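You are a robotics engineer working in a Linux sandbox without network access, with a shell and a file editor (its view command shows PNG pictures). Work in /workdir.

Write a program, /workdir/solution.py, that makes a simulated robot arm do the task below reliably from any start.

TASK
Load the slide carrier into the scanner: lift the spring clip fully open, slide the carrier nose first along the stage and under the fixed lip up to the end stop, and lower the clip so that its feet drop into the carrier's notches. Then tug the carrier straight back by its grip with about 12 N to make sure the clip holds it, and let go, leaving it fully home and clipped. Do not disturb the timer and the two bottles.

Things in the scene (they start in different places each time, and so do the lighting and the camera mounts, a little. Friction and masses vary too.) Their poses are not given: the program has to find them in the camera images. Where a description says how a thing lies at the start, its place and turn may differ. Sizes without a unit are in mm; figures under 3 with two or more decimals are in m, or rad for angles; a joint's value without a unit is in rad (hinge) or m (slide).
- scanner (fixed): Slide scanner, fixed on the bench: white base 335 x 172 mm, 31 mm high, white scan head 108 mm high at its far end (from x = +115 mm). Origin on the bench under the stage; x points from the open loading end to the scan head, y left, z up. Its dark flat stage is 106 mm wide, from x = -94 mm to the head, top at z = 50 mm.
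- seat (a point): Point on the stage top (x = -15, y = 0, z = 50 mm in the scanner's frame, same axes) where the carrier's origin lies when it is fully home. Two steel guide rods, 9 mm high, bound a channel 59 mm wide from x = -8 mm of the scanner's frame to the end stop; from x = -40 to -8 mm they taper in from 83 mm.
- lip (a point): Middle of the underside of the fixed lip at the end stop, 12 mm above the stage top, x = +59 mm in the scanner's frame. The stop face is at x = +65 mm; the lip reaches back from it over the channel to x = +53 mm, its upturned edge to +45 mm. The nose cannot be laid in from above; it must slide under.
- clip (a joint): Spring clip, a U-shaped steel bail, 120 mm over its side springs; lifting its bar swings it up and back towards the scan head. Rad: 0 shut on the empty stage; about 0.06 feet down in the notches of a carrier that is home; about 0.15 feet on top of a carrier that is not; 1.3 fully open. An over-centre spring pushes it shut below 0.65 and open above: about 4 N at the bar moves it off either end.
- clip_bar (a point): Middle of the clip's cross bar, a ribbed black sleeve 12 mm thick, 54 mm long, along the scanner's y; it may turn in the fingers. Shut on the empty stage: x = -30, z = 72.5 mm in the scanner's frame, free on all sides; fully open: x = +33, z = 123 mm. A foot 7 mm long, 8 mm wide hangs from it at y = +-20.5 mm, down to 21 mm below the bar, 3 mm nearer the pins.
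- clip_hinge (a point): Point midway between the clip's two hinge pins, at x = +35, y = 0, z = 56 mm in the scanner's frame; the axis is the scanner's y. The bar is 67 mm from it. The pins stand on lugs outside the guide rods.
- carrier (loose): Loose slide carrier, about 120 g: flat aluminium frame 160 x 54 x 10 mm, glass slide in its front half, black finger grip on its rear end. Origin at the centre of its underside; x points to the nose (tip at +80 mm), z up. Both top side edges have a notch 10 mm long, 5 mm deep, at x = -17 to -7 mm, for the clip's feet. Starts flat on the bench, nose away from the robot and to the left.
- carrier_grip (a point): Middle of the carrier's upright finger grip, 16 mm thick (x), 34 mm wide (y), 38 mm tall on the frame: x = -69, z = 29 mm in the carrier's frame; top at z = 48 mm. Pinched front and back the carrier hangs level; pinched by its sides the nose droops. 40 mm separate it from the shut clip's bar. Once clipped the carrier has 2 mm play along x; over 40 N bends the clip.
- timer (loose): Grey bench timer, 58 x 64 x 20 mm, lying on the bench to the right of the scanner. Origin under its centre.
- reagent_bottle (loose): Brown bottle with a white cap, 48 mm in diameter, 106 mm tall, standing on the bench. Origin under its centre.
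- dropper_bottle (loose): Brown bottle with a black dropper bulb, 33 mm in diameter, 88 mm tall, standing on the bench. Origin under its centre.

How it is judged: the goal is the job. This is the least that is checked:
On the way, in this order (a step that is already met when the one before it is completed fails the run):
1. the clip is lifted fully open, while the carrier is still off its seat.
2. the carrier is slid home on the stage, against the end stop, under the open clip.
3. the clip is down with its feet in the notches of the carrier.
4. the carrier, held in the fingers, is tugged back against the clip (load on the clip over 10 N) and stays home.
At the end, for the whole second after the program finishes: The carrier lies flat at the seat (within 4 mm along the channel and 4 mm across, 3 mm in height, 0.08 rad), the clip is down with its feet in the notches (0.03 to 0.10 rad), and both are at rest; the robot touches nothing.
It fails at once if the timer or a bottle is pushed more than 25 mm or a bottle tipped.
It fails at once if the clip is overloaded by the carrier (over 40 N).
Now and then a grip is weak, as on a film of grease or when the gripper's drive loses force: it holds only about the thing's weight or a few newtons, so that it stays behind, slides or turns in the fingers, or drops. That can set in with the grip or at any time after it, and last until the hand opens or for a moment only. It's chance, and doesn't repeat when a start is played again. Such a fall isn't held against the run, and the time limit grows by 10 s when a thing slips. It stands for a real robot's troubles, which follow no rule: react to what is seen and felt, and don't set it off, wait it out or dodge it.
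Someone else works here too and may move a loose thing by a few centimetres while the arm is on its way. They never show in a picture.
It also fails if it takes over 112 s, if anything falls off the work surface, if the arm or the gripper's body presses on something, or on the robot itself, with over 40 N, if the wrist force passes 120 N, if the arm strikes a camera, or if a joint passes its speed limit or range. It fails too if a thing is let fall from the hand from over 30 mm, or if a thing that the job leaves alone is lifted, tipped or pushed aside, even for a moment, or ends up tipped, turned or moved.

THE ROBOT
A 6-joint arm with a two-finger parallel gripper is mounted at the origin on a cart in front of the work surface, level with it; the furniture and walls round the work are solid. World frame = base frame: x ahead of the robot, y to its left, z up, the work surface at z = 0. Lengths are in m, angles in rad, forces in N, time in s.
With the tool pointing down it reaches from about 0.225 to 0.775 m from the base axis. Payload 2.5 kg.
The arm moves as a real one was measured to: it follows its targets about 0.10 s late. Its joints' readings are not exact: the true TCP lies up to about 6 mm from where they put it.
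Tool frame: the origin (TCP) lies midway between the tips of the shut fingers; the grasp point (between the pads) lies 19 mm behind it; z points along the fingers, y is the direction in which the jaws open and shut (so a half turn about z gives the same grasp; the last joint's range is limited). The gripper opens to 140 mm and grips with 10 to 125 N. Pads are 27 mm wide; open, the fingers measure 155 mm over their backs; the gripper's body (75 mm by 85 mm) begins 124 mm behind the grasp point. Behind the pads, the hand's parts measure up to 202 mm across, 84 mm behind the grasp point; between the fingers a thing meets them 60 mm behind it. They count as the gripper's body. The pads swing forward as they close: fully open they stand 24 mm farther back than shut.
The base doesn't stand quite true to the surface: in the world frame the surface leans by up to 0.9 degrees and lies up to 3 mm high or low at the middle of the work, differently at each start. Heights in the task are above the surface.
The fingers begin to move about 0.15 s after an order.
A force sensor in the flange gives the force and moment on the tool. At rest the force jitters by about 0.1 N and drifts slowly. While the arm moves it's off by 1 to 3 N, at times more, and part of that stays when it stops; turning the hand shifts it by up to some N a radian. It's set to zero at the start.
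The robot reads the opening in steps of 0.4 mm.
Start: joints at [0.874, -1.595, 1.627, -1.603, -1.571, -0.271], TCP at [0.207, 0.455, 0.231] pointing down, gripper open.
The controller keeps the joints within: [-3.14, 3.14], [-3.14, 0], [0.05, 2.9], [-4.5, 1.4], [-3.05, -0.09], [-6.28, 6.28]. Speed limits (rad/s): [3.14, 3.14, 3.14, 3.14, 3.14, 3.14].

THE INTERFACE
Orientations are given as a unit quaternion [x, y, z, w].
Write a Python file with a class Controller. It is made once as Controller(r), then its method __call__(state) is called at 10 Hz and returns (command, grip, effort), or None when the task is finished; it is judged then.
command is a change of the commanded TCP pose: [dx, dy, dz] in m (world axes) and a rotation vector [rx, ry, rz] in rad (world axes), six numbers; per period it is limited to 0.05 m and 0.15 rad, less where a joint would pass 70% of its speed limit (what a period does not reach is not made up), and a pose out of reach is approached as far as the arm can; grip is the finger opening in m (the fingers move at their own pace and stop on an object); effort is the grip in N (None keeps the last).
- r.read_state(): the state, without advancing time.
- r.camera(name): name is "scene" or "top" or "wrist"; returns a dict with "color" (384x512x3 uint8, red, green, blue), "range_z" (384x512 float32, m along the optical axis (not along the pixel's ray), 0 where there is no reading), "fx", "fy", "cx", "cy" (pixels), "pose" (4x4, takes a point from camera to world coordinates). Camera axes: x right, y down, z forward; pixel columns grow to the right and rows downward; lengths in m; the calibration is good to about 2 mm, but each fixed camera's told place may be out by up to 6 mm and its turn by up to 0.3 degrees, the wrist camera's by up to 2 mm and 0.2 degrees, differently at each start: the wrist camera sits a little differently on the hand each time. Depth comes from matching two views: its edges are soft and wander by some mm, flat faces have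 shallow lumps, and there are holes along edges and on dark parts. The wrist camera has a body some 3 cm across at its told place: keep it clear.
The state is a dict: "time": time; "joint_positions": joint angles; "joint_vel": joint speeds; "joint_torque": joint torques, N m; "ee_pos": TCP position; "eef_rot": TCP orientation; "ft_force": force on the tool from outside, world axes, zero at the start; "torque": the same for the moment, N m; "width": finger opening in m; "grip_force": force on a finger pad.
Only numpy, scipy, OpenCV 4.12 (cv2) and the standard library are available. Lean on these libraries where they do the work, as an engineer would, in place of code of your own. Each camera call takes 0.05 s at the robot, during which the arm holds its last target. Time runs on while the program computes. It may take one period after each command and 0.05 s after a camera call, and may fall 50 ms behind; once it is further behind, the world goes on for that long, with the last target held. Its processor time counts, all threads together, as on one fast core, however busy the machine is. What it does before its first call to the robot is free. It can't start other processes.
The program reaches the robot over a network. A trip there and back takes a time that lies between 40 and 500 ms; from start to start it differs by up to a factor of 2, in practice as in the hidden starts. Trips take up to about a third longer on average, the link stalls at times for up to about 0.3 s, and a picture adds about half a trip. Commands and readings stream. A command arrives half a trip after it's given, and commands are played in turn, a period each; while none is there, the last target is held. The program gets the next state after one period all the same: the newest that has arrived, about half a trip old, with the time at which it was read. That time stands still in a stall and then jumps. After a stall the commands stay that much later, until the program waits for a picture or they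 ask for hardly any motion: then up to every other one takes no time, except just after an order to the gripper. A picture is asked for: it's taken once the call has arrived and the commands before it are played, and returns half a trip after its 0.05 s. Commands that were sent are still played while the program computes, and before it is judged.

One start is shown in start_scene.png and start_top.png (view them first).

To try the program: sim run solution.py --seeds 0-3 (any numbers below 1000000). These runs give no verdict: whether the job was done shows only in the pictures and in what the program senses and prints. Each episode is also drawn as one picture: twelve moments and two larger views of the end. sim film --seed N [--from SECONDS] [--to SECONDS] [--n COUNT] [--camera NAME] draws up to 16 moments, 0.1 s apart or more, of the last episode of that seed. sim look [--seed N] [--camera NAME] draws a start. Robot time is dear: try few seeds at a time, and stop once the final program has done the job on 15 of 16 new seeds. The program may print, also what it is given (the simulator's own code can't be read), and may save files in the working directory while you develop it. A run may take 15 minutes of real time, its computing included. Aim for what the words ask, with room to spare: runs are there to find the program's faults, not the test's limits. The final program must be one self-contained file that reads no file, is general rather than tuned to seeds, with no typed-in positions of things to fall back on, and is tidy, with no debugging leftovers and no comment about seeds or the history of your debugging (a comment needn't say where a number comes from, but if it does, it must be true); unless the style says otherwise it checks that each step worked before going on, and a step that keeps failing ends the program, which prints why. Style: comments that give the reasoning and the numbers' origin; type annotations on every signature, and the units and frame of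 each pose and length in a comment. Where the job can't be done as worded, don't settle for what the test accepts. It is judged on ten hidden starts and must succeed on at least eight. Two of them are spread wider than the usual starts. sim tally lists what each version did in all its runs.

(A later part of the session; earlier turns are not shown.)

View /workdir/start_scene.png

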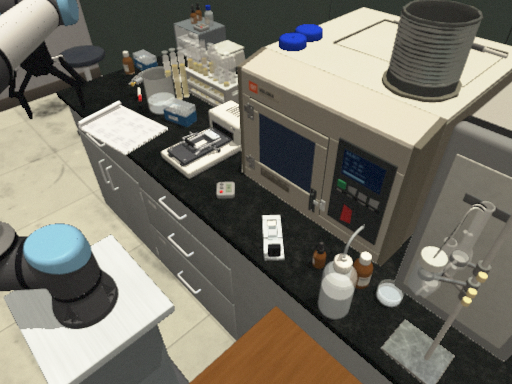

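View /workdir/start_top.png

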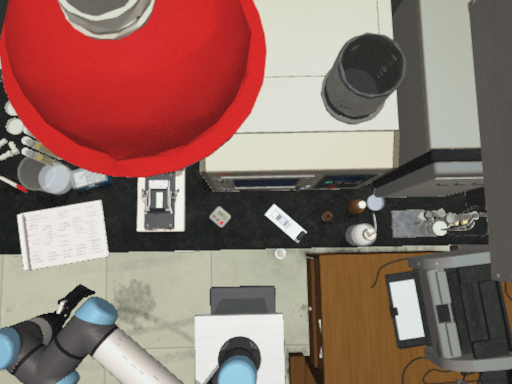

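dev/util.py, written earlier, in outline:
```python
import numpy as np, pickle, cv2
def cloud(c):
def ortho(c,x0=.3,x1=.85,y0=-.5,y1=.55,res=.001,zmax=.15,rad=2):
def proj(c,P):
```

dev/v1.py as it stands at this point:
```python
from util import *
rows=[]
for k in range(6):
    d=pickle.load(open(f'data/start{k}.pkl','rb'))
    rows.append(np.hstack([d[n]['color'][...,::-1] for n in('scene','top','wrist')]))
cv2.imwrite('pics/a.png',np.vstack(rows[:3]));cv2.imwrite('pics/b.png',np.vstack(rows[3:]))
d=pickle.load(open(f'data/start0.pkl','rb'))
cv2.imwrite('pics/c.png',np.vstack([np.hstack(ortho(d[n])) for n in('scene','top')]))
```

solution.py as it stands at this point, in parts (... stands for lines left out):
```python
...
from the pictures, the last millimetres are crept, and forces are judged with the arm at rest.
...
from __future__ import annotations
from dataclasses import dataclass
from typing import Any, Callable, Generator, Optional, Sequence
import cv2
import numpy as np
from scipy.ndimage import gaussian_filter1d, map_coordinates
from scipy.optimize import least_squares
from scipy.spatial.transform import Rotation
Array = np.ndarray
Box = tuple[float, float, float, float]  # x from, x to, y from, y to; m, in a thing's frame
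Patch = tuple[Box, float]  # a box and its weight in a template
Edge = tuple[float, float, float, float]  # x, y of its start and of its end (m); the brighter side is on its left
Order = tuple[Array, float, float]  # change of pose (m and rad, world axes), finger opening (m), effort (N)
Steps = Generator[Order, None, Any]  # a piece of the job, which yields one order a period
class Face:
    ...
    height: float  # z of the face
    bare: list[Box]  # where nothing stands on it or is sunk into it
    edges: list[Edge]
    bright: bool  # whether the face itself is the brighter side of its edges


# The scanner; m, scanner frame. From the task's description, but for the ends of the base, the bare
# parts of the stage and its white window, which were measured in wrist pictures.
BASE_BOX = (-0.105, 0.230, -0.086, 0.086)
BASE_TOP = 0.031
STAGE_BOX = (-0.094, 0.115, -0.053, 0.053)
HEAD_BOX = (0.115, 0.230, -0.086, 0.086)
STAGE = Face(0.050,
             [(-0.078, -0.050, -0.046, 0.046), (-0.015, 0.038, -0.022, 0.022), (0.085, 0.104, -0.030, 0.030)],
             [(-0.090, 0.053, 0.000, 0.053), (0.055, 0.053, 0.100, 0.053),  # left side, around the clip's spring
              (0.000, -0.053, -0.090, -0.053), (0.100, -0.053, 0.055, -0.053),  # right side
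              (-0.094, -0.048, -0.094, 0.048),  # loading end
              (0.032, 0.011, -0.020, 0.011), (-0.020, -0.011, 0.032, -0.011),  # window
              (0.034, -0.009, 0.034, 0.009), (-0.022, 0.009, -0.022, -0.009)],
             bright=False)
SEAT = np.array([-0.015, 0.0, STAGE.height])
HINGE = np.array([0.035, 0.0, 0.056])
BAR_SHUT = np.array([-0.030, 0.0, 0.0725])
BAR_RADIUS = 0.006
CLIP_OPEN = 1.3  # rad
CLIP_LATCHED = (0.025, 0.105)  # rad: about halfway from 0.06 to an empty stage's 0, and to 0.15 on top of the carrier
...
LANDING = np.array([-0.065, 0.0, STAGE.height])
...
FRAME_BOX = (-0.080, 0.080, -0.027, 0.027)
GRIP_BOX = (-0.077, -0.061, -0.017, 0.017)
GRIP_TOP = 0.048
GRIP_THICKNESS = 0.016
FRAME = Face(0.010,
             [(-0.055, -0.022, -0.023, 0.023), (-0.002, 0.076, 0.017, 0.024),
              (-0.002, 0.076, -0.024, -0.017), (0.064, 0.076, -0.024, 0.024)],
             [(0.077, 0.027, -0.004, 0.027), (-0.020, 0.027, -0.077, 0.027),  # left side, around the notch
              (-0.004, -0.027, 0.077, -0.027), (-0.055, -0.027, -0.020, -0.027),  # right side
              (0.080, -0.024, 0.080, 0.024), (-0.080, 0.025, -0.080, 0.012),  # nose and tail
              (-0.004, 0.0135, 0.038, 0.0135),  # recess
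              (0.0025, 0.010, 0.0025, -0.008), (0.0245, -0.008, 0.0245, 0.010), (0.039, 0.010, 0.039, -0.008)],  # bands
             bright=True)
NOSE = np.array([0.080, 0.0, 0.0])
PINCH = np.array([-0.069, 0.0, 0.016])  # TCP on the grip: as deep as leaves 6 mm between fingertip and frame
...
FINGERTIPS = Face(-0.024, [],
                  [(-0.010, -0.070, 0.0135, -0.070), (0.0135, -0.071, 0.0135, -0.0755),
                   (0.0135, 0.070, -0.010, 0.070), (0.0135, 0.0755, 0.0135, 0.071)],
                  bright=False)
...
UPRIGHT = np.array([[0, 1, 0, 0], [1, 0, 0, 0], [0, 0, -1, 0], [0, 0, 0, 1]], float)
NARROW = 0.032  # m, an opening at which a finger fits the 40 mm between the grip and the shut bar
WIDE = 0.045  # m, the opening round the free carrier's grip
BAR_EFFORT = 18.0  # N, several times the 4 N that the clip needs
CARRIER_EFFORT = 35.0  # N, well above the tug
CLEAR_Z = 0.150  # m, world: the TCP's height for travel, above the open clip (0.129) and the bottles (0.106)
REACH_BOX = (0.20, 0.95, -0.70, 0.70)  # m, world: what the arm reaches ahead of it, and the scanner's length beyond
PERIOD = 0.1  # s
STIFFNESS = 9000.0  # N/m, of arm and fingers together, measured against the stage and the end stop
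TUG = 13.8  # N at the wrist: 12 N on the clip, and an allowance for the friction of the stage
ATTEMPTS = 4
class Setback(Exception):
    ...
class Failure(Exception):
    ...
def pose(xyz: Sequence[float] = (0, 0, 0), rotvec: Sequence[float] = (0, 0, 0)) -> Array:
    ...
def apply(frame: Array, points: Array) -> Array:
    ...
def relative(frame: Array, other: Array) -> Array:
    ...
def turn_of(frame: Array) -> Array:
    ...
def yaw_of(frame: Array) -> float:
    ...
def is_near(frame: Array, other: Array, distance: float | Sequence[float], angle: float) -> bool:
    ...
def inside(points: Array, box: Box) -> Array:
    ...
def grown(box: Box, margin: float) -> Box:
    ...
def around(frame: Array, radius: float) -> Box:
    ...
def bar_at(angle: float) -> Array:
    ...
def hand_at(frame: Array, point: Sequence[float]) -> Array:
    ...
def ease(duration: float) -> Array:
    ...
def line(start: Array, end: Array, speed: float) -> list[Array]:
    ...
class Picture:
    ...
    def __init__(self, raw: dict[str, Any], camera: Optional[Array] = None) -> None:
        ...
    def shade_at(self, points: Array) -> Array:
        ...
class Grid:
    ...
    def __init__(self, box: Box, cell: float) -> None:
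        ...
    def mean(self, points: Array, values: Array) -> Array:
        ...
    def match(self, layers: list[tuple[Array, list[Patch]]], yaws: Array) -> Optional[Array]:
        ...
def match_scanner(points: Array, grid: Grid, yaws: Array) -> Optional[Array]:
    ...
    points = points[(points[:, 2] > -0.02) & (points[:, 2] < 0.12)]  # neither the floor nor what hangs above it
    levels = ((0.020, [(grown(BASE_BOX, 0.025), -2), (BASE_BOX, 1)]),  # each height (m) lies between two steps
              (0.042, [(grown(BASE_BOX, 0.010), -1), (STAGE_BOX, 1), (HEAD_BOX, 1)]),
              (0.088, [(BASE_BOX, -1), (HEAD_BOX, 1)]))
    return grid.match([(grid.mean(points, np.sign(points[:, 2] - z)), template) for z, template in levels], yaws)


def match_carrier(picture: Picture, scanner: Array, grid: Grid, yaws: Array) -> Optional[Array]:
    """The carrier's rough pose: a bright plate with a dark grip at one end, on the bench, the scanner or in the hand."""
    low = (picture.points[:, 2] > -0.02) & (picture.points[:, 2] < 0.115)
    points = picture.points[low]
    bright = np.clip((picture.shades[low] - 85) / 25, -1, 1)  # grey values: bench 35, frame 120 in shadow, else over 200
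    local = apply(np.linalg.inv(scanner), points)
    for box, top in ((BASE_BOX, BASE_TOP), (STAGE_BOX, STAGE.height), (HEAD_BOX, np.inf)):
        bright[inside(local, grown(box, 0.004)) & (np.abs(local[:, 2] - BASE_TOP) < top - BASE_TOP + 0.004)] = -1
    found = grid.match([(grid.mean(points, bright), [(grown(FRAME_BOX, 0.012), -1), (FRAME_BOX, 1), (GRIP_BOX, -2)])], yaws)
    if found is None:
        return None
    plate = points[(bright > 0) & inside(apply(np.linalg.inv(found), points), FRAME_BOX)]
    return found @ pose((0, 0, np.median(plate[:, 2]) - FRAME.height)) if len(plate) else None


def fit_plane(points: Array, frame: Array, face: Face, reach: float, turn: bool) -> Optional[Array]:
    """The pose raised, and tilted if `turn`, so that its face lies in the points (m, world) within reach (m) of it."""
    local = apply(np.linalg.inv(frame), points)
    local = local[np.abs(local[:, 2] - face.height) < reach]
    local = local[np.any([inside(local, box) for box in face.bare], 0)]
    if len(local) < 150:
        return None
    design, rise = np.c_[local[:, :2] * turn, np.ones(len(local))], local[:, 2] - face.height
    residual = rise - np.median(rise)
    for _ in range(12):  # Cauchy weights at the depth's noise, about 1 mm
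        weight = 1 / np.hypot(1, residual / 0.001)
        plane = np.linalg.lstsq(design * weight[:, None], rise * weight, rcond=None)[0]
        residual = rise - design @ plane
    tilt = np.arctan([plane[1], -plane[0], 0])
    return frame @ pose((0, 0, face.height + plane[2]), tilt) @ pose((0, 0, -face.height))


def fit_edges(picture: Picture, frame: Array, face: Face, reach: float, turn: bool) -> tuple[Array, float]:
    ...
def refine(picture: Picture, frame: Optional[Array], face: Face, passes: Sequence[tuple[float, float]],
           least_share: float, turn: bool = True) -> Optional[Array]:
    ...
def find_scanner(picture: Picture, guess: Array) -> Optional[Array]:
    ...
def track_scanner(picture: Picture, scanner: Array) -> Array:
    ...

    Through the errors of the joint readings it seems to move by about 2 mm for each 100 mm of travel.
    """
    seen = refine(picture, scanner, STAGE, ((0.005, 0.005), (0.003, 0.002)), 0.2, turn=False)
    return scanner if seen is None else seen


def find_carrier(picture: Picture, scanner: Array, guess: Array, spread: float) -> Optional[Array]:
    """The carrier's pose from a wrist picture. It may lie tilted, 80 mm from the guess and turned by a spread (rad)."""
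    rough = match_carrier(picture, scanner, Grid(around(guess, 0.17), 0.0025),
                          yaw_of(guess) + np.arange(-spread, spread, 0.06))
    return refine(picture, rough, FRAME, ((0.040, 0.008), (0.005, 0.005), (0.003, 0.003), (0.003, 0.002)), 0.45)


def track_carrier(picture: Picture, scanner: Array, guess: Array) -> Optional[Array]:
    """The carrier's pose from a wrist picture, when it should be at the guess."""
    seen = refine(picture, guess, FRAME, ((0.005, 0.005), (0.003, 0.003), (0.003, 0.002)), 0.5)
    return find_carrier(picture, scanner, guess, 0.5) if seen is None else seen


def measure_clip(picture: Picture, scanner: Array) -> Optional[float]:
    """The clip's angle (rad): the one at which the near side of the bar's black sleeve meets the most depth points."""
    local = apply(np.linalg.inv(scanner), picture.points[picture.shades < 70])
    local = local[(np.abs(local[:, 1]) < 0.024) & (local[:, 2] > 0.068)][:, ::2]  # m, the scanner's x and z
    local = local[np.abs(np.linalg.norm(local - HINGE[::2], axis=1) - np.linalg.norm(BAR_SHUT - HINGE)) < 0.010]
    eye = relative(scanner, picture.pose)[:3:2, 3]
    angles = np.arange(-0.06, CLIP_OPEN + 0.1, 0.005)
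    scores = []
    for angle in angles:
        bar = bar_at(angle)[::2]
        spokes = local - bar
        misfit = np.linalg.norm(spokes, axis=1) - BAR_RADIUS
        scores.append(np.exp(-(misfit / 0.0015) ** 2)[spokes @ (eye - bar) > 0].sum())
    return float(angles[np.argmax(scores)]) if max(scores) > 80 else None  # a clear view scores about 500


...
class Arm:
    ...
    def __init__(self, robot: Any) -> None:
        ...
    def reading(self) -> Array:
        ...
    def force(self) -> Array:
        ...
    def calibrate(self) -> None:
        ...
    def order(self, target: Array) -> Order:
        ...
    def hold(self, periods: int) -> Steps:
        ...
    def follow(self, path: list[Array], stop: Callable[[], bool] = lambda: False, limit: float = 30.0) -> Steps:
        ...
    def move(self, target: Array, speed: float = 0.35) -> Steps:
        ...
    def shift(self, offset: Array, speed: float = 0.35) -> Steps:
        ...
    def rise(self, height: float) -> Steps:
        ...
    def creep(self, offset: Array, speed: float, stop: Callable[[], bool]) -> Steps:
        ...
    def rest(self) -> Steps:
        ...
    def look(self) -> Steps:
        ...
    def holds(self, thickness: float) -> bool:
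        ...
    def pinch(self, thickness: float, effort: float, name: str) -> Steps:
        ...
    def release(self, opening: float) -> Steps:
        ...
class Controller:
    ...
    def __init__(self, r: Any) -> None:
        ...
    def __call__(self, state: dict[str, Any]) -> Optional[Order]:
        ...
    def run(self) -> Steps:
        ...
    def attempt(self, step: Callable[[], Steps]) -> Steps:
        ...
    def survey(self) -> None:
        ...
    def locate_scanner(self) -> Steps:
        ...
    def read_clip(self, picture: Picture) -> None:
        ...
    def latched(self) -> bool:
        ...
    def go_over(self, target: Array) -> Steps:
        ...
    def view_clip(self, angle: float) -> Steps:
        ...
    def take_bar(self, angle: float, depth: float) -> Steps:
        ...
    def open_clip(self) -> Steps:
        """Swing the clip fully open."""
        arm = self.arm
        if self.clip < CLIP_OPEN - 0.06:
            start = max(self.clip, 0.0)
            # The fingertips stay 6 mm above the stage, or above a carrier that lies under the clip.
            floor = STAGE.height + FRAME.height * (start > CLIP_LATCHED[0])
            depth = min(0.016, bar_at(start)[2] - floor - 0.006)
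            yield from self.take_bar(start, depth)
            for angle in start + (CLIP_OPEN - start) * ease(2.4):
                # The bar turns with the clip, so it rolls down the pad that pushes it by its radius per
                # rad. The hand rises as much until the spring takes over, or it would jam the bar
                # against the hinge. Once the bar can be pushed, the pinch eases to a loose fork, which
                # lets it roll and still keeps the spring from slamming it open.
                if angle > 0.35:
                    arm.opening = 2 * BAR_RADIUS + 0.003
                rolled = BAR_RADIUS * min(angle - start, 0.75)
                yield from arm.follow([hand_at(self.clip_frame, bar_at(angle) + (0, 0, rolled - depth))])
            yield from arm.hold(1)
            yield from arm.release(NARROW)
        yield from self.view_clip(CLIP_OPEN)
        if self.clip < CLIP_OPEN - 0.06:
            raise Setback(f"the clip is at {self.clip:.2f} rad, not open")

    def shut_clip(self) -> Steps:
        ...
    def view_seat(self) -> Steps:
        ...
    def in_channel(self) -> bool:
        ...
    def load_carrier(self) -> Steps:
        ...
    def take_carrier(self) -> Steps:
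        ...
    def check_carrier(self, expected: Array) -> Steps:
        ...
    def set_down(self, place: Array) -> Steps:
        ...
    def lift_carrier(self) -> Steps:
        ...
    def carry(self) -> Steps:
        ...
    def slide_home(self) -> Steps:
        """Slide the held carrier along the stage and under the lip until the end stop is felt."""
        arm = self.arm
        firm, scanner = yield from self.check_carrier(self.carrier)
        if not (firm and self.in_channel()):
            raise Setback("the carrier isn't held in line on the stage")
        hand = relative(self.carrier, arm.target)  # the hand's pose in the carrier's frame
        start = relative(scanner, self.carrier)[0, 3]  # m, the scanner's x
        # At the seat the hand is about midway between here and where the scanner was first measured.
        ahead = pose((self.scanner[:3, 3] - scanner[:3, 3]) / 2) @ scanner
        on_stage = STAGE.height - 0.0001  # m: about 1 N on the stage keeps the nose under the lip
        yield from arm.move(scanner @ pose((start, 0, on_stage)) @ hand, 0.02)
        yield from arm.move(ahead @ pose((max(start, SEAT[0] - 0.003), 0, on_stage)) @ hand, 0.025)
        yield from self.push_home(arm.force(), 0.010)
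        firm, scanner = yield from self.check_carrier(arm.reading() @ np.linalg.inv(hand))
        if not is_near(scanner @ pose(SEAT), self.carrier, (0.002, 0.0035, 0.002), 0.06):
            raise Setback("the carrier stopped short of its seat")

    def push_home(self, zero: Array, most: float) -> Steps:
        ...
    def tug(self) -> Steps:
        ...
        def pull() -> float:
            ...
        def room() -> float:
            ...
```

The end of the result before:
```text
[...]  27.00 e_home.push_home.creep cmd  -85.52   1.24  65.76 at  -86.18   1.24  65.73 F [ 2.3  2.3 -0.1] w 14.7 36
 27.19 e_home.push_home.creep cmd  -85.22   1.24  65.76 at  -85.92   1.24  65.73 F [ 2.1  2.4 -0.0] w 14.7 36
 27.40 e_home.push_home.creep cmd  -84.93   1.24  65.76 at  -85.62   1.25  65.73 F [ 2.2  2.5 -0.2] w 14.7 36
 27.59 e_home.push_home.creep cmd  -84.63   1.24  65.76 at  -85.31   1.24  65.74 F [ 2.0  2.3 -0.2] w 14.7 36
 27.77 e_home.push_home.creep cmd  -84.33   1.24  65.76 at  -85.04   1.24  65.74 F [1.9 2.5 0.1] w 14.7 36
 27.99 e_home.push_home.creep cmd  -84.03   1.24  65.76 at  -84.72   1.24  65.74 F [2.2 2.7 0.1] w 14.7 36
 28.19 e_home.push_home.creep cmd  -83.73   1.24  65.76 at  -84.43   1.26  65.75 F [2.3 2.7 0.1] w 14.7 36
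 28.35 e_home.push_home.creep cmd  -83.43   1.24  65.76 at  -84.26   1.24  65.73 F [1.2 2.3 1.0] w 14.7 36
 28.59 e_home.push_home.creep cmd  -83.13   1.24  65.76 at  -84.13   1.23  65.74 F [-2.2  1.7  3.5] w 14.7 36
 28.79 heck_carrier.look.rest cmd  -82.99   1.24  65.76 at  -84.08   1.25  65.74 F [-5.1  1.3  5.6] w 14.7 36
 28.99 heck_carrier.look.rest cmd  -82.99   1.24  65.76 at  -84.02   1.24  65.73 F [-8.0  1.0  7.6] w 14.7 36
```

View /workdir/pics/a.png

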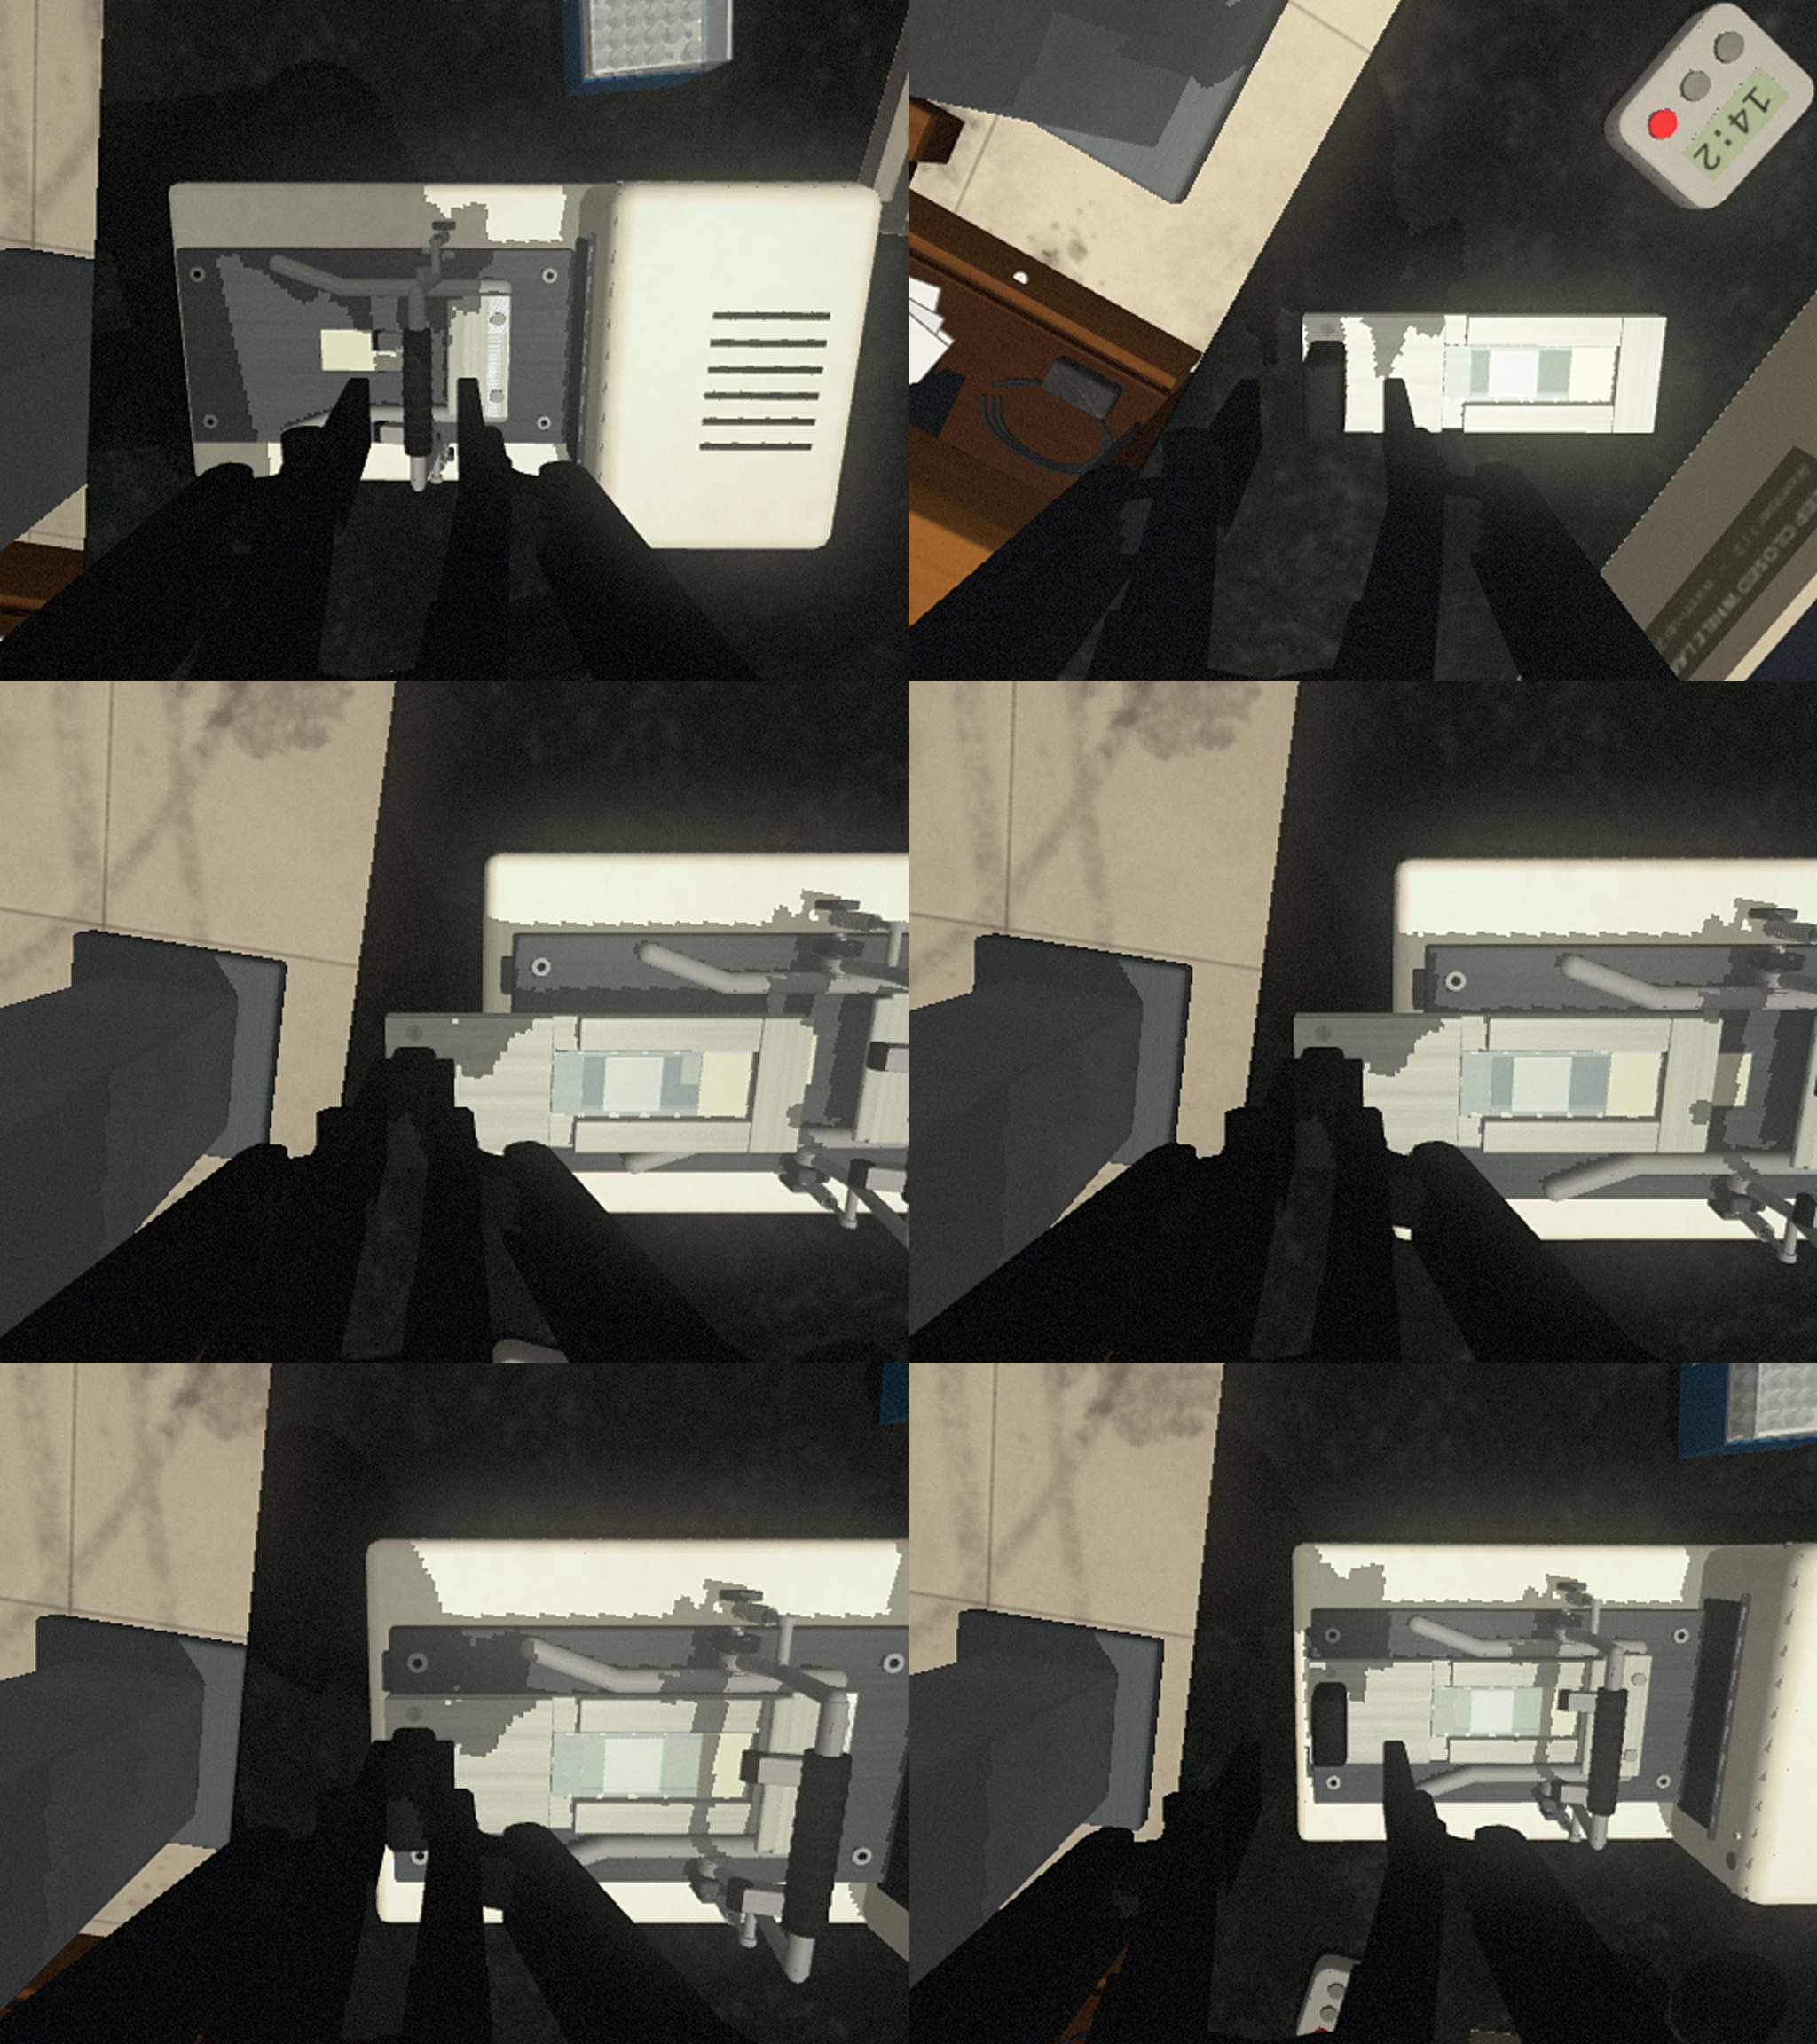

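```bash
cd /workdir; cat > dev/t6.py <<'E'
import sys;sys.path.insert(0,'.')
from solution import *
import pickle
from util import rect
np.set_printoptions(precision=2,suppress=True,linewidth=200,floatmode='fixed')
out=[]
for r in('r546_320','r548_313'):
    log,pics=pickle.load(open(f'data/{r}.pkl','rb'));S=pics['S']
    row=[]
    for n in('3','9','10','11'):
        c=dict(pics[n]);c['pose']=c['pose']@pics['corr'];p=Picture(c);s=track_scanner(p,S);print(r,n,relative(S,s)[:3,3]*1000)
        im,h,z=rect(c,apply(s,np.array([0,0,.05])),yaw_of(s),(-.11,-.05),(-.06,.06),res=.000125)
        for F in[STAGE]:
            for e in F.edges: cv2.line(im,*[(int((x+.11)/.000125),int((.06-y)/.000125)) for x,y in(e[:2],e[2:])],(0,255,0))
        row.append(im)
    out.append(np.hstack(row))
cv2.imwrite('pics/a.png',np.vstack(out))
E
python3 dev/t6.py
```

View /workdir/pics/a.png

```text
r546_320 3 [-0.00  0.00  0.00]
r546_320 9 [-0.25  2.40 -1.24]
r546_320 10 [-1.72  1.47 -0.59]
r546_320 11 [-1.33  1.51 -0.69]
r548_313 3 [-0.00 -0.00 -0.00]
r548_313 9 [ 0.89  2.49 -0.84]
r548_313 10 [-2.01  1.49 -0.44]
r548_313 11 [-0.97  1.65 -0.63]
```

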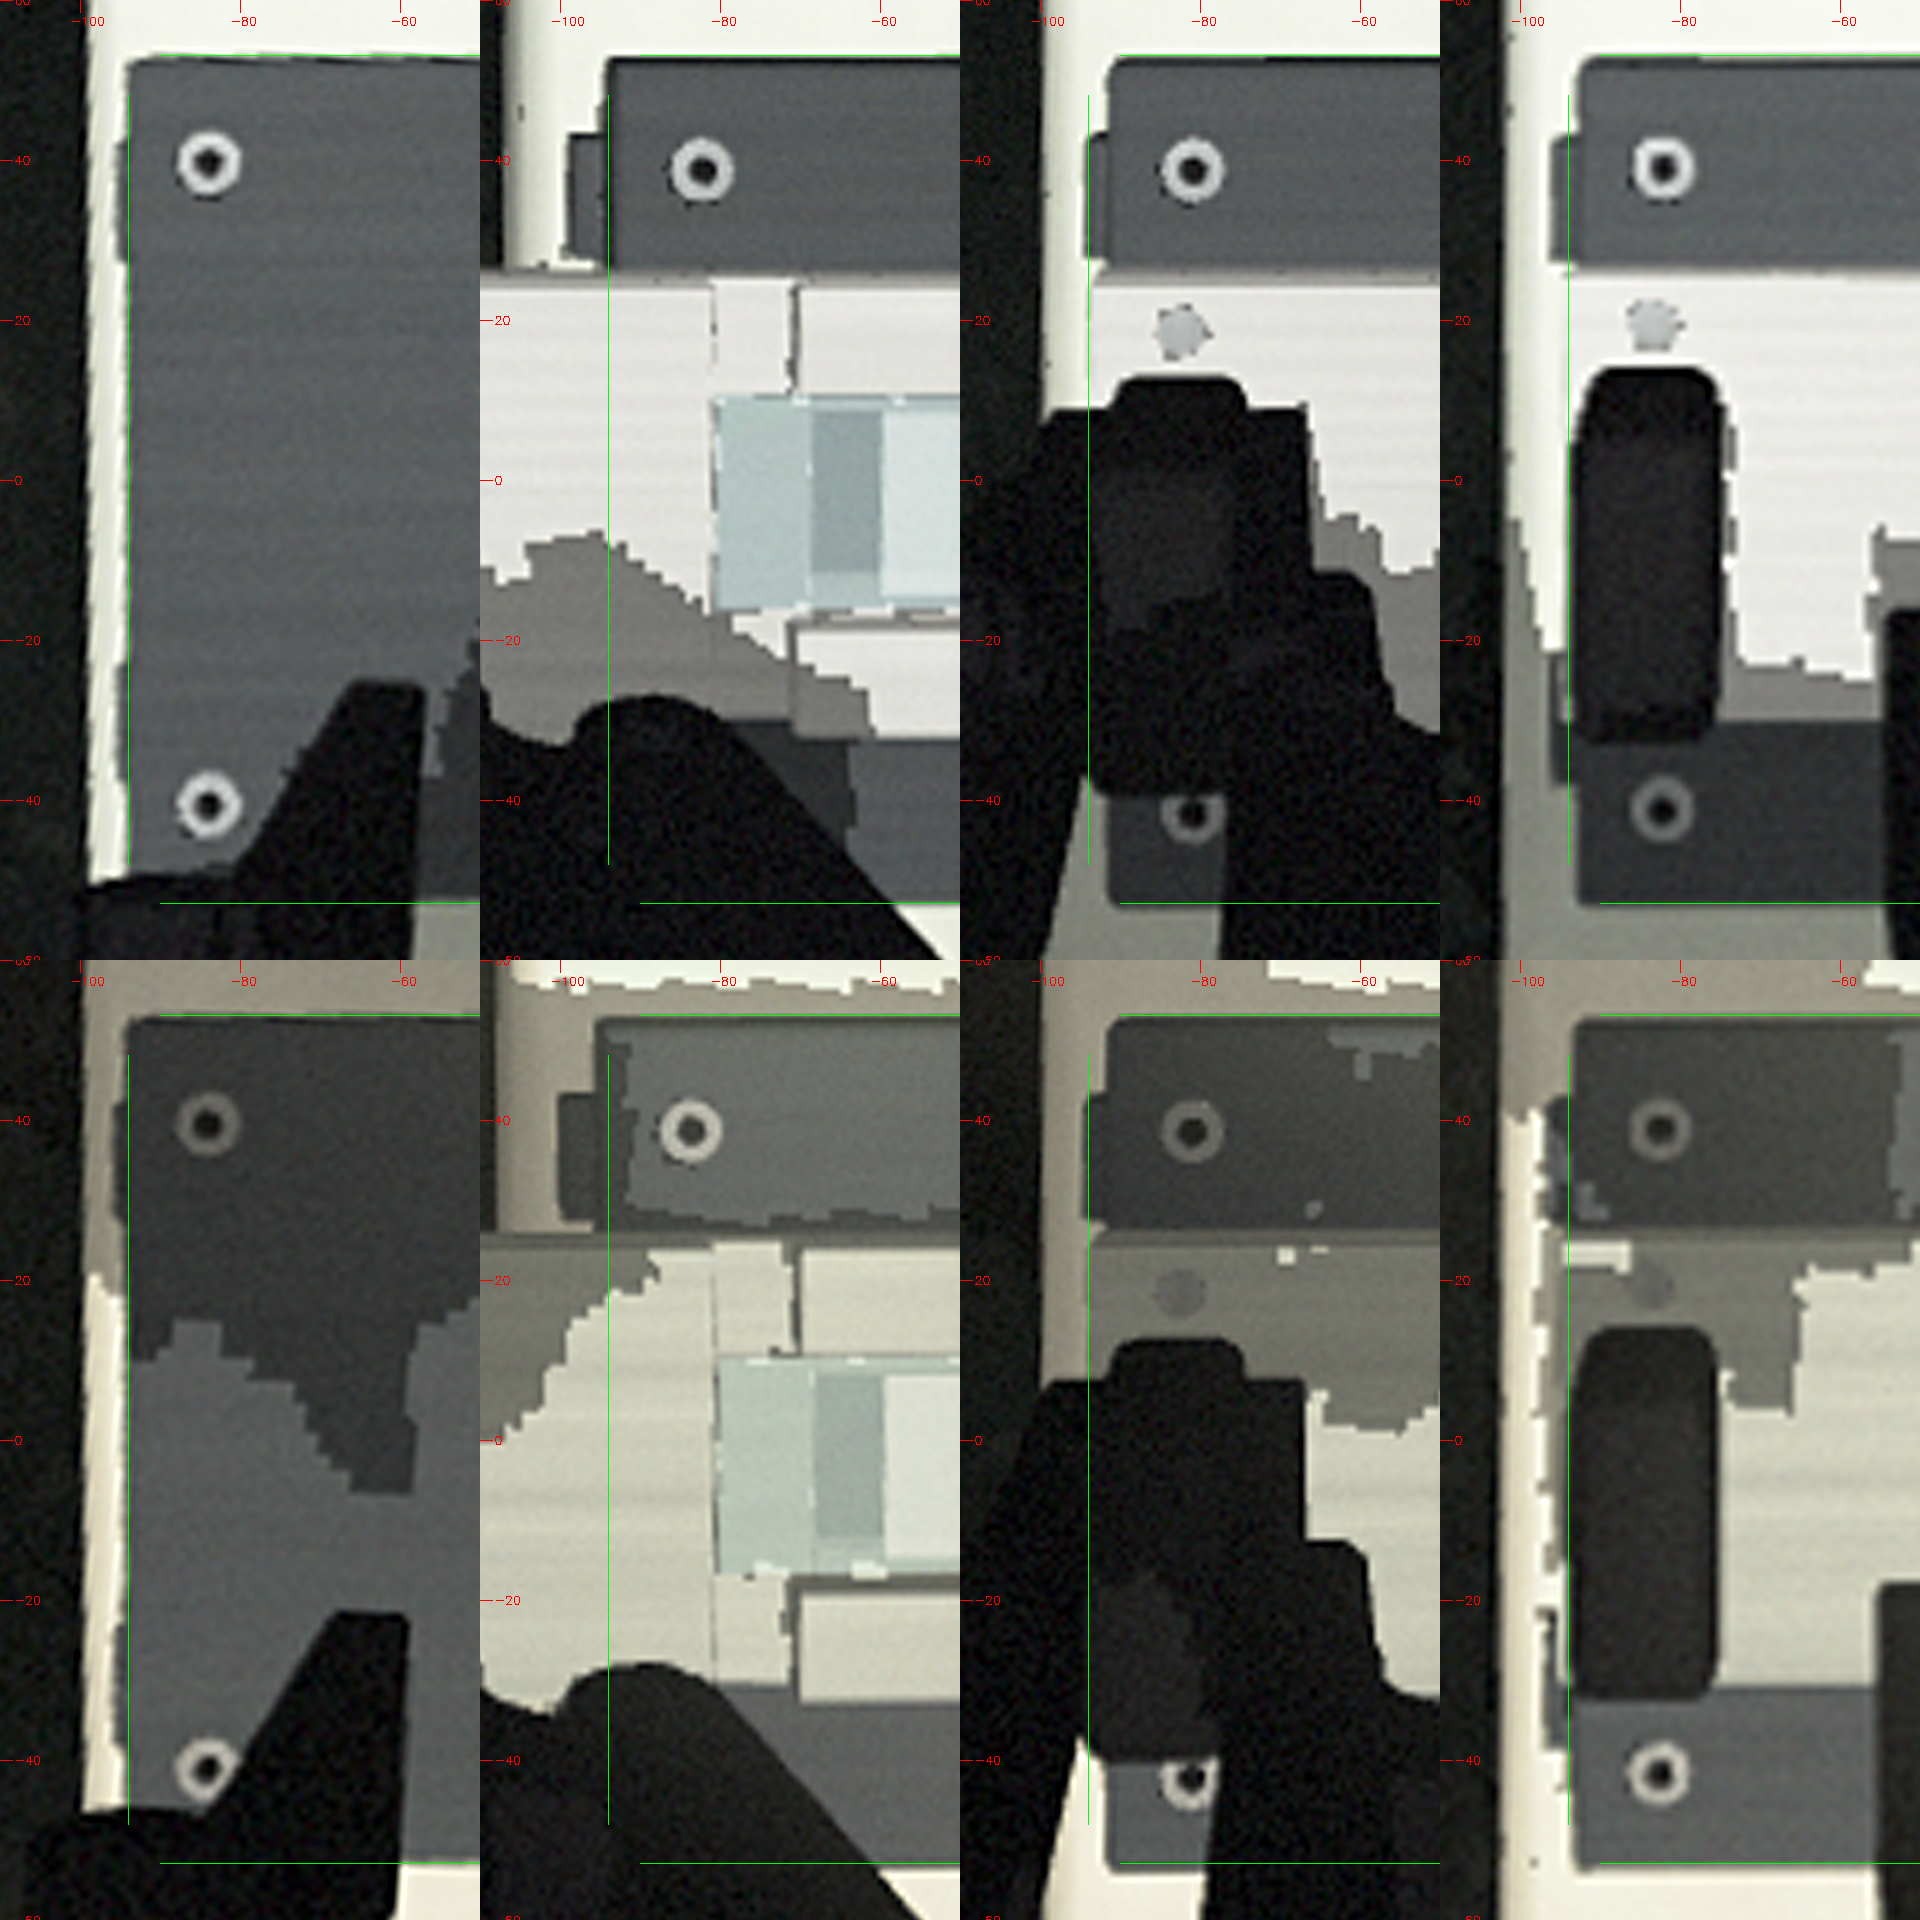

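```bash
cd /workdir; python3 - <<'E'
s=open('solution.py').read()
def rep(a,b):
    global s
    assert s.count(a)==1,a
    s=s.replace(a,b)
rep('''# parts of the stage and its white window, which''','''# parts of the stage, its white window and its screws, which''')
rep('''              (-0.094, -0.048, -0.094, 0.048),  # loading end
''','')
rep('''(-0.022, 0.009, -0.022, -0.009)],
''','''(-0.022, 0.009, -0.022, -0.009),
              *[(x + side * 0.0038, y - side * 0.0016, x + side * 0.0038, y + side * 0.0016)  # screws' ends
                for x in (-0.084, 0.096) for y in (-0.040, 0.040) for side in (-1, 1)]],
''')
a=s.index('def match_carrier');b=s.index('def fit_plane')
s=s[:a]+'''def on_scanner(points: Array, scanner: Array) -> Array:
    """Which points (m, world) belong to the scanner itself, as far as its shape tells."""
    local = apply(np.linalg.inv(scanner), points)
    solids = ((BASE_BOX, BASE_TOP), (STAGE_BOX, STAGE.height))
    below = [inside(local, grown(box, 0.003)) & (local[:, 2] < top + 0.004) for box, top in solids]
    return np.any(below, 0) | inside(local, FAR_BOX)


def match_carrier(picture: Picture, scanner: Array, grid: Grid, yaws: Array) -> Optional[Array]:
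    """The carrier's rough pose: a bright plate with a dark, raised grip at one end. It may lie on the scanner."""
    low = (picture.points[:, 2] > -0.02) & (picture.points[:, 2] < 0.125)
    points, shades = picture.points[low], picture.shades[low]
    other = ~on_scanner(points, scanner)
    bright = np.where(other, np.clip((shades - 75) / 20, -1, 1), -1)  # grey values: bench 35, frame 100 even in shadow
    raised_dark = np.where(other & (shades < 75) & (points[:, 2] > 0.022), 1.0, -1.0)
    found = grid.match([(grid.mean(points, bright), [(grown(FRAME_BOX, 0.010), -0.7), (FRAME_BOX, 1), (GRIP_BOX, -1)]),
                        (grid.mean(points, raised_dark), [(GRIP_BOX, 3)])], yaws)
    if found is None:
        return None
    plate = points[(bright > 0) & inside(apply(np.linalg.inv(found), points), FRAME_BOX)]
    return found @ pose((0, 0, np.median(plate[:, 2]) - FRAME.height)) if len(plate) else None


'''+s[b:]
rep('''STAGE = Face(0.050,''','''FAR_BOX = (0.044, 0.235, -0.090, 0.090)  # from the lip's edge on
STAGE = Face(0.050,''')
a=s.index('def find_carrier');b=s.index('def measure_clip')
s=s[:a]+'''def with_grip(picture: Picture, carrier: Optional[Array]) -> Optional[Array]:
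    """The carrier's pose if the picture shows the top of a grip where that puts it, else None."""
    if carrier is None:
        return None
    local = apply(np.linalg.inv(carrier), picture.points[picture.shades < 90])
    top = inside(local, grown(GRIP_BOX, -0.002)) & (np.abs(local[:, 2] - GRIP_TOP) < 0.007)
    return carrier if top.sum() > 40 else None  # a clear view has over 400 points there


def find_carrier(picture: Picture, scanner: Array, guess: Array, spread: float) -> Optional[Array]:
    """The carrier's pose from a wrist picture. It may lie tilted, 80 mm from the guess and turned by a spread (rad)."""
    rough = match_carrier(picture, scanner, Grid(around(guess, 0.17), 0.0025),
                          yaw_of(guess) + np.arange(-spread, spread, 0.06))
    passes = ((0.030, 0.008), (0.005, 0.005), (0.003, 0.003), (0.003, 0.002))
    return with_grip(picture, refine(picture, rough, FRAME, passes, 0.45))


def track_carrier(picture: Picture, scanner: Array, guess: Array) -> Optional[Array]:
    """The carrier's pose from a wrist picture, when it should be at the guess."""
    seen = with_grip(picture, refine(picture, guess, FRAME, ((0.005, 0.005), (0.003, 0.003), (0.003, 0.002)), 0.45))
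    return find_carrier(picture, scanner, guess, 0.5) if seen is None else seen


'''+s[b:]
rep("(np.abs(local[:, 1]) < 0.024) & (local[:, 2] > 0.068)][:, ::2]  # m, the scanner's x and z","(np.abs(local[:, 1]) < 0.015) & (local[:, 2] > 0.068)][:, ::2]  # between the feet; m, scanner's x and z")
rep("> 80 else None  # a clear view scores about 500","> 50 else None  # a clear view scores about 300")
s=s.replace("CLIP_OPEN - 0.06","CLIP_OPEN - 0.1")
rep("STAGE.height - 0.0001  # m: about 1 N","STAGE.height - 0.0004  # m: a few N")
rep("stage keeps the nose","stage keep the nose")
open('solution.py','w').write(s)
E
cat > dev/t7.py <<'E'
import sys;sys.path.insert(0,'.')
import solution as so
from solution import *
import pickle,time
np.set_printoptions(precision=1,suppress=True,linewidth=200,floatmode='fixed')
fe=so.fit_edges;sh=[]
def g(*a,**k):
    r=fe(*a,**k);sh.append(round(r[1],2));return r
so.fit_edges=g
def desc(S,C):
    if C is None: return 'None'
    d=relative(S,C);return f'{d[:3,3]*1000} {turn_of(d)*1000}'
if __name__=='__main__':
  for k in range(6):
    d=pickle.load(open(f'data/start{k}.pkl','rb'));top,sc=Picture(d['top']),Picture(d['scene'])
    S=match_scanner(np.vstack([top.points, sc.points]), Grid(REACH_BOX, 0.008), np.arange(-0.7, 0.71, 0.07))
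    C=match_carrier(top,S,Grid(REACH_BOX, 0.005), np.arange(-0.2, 1.8, 0.1));print(desc(np.eye(4),S),desc(np.eye(4),C))
  for r in sys.argv[1:]:
    log,pics=pickle.load(open(f'data/{r}.pkl','rb'));S=pics['S']
    for n in [k for k in pics if k.isdigit() and int(k)>2]:
        c=dict(pics[n]);c['pose']=c['pose']@pics['corr'];p=Picture(c);st=c['st'];T=pose(st['ee_pos'],Rotation.from_quat(st['eef_rot']).as_rotvec())
        s=track_scanner(p,S);print(r,n,c['tag'][:40],relative(S,s)[:3,3]*1000,sh[-1:],'clip',measure_clip(p,s));sh.clear()
        if n=='3':print('    ',desc(S,find_scanner(p,S@pose((.005,.005,0),(0,0,.05)))),sh);sh.clear()
        if 'carrier' in c['tag'] or 'seat' in c['tag']:
            t=time.process_time();C=find_carrier(p,S,T@UPRIGHT@pose(-PINCH),np.pi);print('     find',desc(s,C),sh,'%.1f'%(time.process_time()-t));sh.clear()
            if C is not None:
                local = apply(np.linalg.inv(C), p.points[p.shades < 90]);top = inside(local, grown(GRIP_BOX, -0.002)) & (np.abs(local[:, 2] - GRIP_TOP) < 0.007)
                print('     trak',desc(s,track_carrier(p,S,C@pose((.002,-.002,.002)))),sh,top.sum());sh.clear()
E
OMP_NUM_THREADS=1 python3 dev/t7.py r546_320 r548_313
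```

```text
[588.0 312.0   0.0] [ 0.0  0.0 70.0] [ 487.5 -162.5   -2.5] [  0.0   0.0 800.0]
[548.0 320.0   0.0] [   0.0    0.0 -140.0] [ 502.5 -137.5   -0.2] [  0.0   0.0 500.0]
[532.0 320.0   0.0] [   0.0    0.0 -210.0] [497.5 -27.5   5.1] [  0.0   0.0 600.0]
[556.0 320.0   0.0] [  0.0   0.0 140.0] [492.5 -47.5  -8.4] [  0.0   0.0 500.0]
[524.0 248.0   0.0] [   0.0    0.0 -140.0] [467.5 -47.5  -4.1] [  0.0   0.0 700.0]
[564.0 304.0   0.0] [  0.0   0.0 -70.0] [ 477.5 -222.5   -9.1] [  0.0   0.0 600.0]
r546_320 3 locate_scanner.look.rest [ 0.4  0.0 -0.0] [0.87] clip -0.010000000000000023
     [ 0.4  0.0 -0.0] [-0.0  0.0  0.3] [0.75, 0.84, 0.87]
r546_320 4 open_clip.view_clip.look.rest [ 0.8 -0.7  0.9] [0.72] clip 1.2699999999999994
r546_320 5 load_carrier.take_carrier.look.rest [0.0 0.0 0.0] [] clip None
     find [  18.2 -451.2   -0.2] [  4.9  -5.6 735.0] [0.97, 0.95, 0.94, 0.94] 3.4
     trak [  18.2 -451.2   -0.2] [  4.9  -5.6 735.1] [0.98, 0.95, 0.94] 398
r546_320 6 load_carrier.take_carrier.look.rest [0.0 0.0 0.0] [] clip None
     find [  18.6 -451.2   -0.1] [  2.3  -6.6 737.3] [0.84, 0.83, 0.87, 0.86] 2.9
     trak [  18.6 -451.2   -0.1] [  2.6  -6.6 736.8] [0.89, 0.88, 0.87] 652
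r546_320 7 load_carrier.lift_carrier.check_carrier. [0.0 0.0 0.0] [] clip None
     find [   6.1 -452.8   44.3] [  3.9  -3.5 741.0] [0.93, 0.92, 0.93, 0.93] 3.2
     trak [   6.0 -452.8   44.3] [  3.8  -3.5 740.3] [0.92, 0.93, 0.91] 837
r546_320 8 load_carrier.carry.check_carrier.look.re [ 0.7  2.5 -1.2] [0.45] clip None
     find [-65.7  -2.8  71.2] [-4.1  0.3  2.1] [0.84, 0.86, 0.82, 0.81] 3.2
     trak [-65.7  -2.9  71.2] [-4.1  0.3  1.9] [0.86, 0.83, 0.81] 864
r546_320 9 load_carrier.slide_home.check_carrier.lo [ 0.7  2.4 -1.2] [0.41] clip None
     find [-66.9   0.1  51.5] [ 1.7 -0.4  0.2] [0.85, 0.84, 0.78, 0.76] 3.2
     trak [-66.9   0.1  51.5] [ 1.7 -0.4 -0.2] [0.87, 0.77, 0.76] 897
r546_320 10 load_carrier.slide_home.check_carrier.lo [ 1.5  1.5 -0.6] [0.55] clip 1.2849999999999993
     find [-15.9  -0.0  49.9] [-0.8  0.4  3.6] [0.43, 0.63, 0.65, 0.67] 3.1
     trak [-15.9  -0.0  49.9] [-0.8  0.4  3.5] [0.65, 0.63, 0.65] 840
r546_320 11 load_carrier.take_carrier.look.rest [ 1.6  1.5 -0.7] [0.65] clip 1.2749999999999992
     find [-16.7   0.5  50.0] [-0.3 -0.3 -3.6] [0.63, 0.68, 0.7, 0.69] 3.1
     trak [-16.7   0.5  50.0] [-0.1 -0.2 -3.6] [0.68, 0.72, 0.65] 533
r546_320 12 load_carrier.take_carrier.look.rest [ 1.6  1.5 -0.7] [0.64] clip 1.2749999999999992
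     find [-16.6   0.5  50.0] [-2.4 -0.4 -3.1] [0.62, 0.64, 0.69, 0.7] 3.2
     trak [-16.6   0.5  50.0] [-2.4 -0.4 -3.1] [0.67, 0.71, 0.69] 521
r546_320 13 load_carrier.take_carrier.look.rest [-3.3 -4.2  0.9] [0.67] clip 1.3599999999999992
     find [-7.3  0.7 51.6] [  1.2 -64.8 -19.1] [0.49, 0.48, 0.56, 0.63] 3.2
     trak [-7.3  0.7 51.7] [  2.0 -64.9 -19.5] [0.4, 0.58, 0.62] 507
r546_320 14 load_carrier.take_carrier.look.rest [ 2.2 -4.4  0.6] [0.69] clip 1.2599999999999993
     find [-14.4   1.6  49.7] [  1.1 -11.3  -2.4] [0.6, 0.59, 0.6, 0.62] 3.4
     trak [-14.4   1.6  49.7] [  1.0 -11.3  -2.6] [0.57, 0.6, 0.61] 762
r548_313 3 locate_scanner.look.rest [ 0.6  0.0 -0.0] [0.84] clip -0.010000000000000023
     [ 0.6 -0.0 -0.0] [-0.1 -0.0 -0.3] [0.74, 0.77, 0.84]
r548_313 4 open_clip.view_clip.look.rest [ 0.8 -1.0  0.7] [0.62] clip 1.2699999999999994
r548_313 5 load_carrier.take_carrier.look.rest [0.0 0.0 0.0] [] clip None
     find [-121.0 -345.9   -0.4] [  2.4  -4.4 373.1] [0.87, 0.88, 0.88, 0.88] 3.3
     trak [-121.0 -345.9   -0.4] [  2.4  -4.4 373.1] [0.87, 0.87, 0.87] 377
r548_313 6 load_carrier.take_carrier.look.rest [0.0 0.0 0.0] [] clip None
     find [-121.1 -346.5   -0.2] [  2.7  -4.4 376.1] [0.82, 0.85, 0.86, 0.87] 3.4
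     trak [-121.1 -346.5   -0.2] [  2.7  -4.4 376.1] [0.84, 0.86, 0.87] 684
r548_313 7 load_carrier.lift_carrier.check_carrier. [0.0 0.0 0.0] [] clip None
     find [-134.0 -343.7   44.2] [  5.1  -3.2 378.7] [0.8, 0.83, 0.83, 0.83] 3.2
     trak [-134.0 -343.6   44.2] [  4.9  -3.3 378.6] [0.81, 0.83, 0.83] 965
r548_313 8 load_carrier.carry.check_carrier.look.re [ 0.6  2.5 -0.9] [0.46] clip None
     find [-65.4  -2.6  70.8] [-1.4  0.1  0.8] [0.71, 0.73, 0.76, 0.73] 3.4
     trak [-65.4  -2.6  70.8] [-1.4  0.1  0.8] [0.72, 0.72, 0.73] 829
r548_313 9 load_carrier.slide_home.check_carrier.lo [ 1.0  2.5 -0.8] [0.48] clip None
     find [-65.7  -0.0  51.5] [ 1.0  0.1 -0.8] [0.78, 0.8, 0.82, 0.81] 3.4
     trak [-65.7  -0.0  51.5] [ 1.0  0.1 -1.0] [0.8, 0.82, 0.81] 798
r548_313 10 load_carrier.slide_home.check_carrier.lo [ 1.5  1.5 -0.4] [0.58] clip 1.2799999999999994
     find [-16.1  -0.0  49.9] [-0.2  0.5  1.6] [0.17, 0.38, 0.57, 0.56] 3.2
     trak [-16.1  -0.0  49.9] [-0.3  0.5  1.3] [0.53, 0.56, 0.56] 858
r548_313 11 load_carrier.take_carrier.look.rest [ 1.6  1.6 -0.7] [0.69] clip 1.2649999999999992
     find [-16.6   0.0  50.0] [0.1 1.0 1.6] [0.27, 0.56, 0.58, 0.6] 2.6
     trak [-16.6   0.0  50.0] [0.2 1.0 1.7] [0.54, 0.59, 0.6] 511
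r548_313 12 load_carrier.take_carrier.look.rest [ 1.6  1.6 -0.7] [0.71] clip 1.2649999999999992
     find [-16.6   0.0  50.1] [3.4 0.7 1.7] [0.26, 0.55, 0.58, 0.6] 3.2
     trak [-16.6   0.0  50.1] [3.4 0.7 1.6] [0.54, 0.58, 0.6] 508
r548_313 13 load_carrier.take_carrier.look.rest [ 1.6  1.6 -0.7] [0.71] clip 1.2649999999999992
     find [-16.6   0.0  50.1] [-0.3  0.8  1.9] [0.53, 0.54, 0.59, 0.6] 3.1
     trak [-16.6   0.0  50.1] [-0.3  0.8  2.1] [0.54, 0.58, 0.6] 509
```

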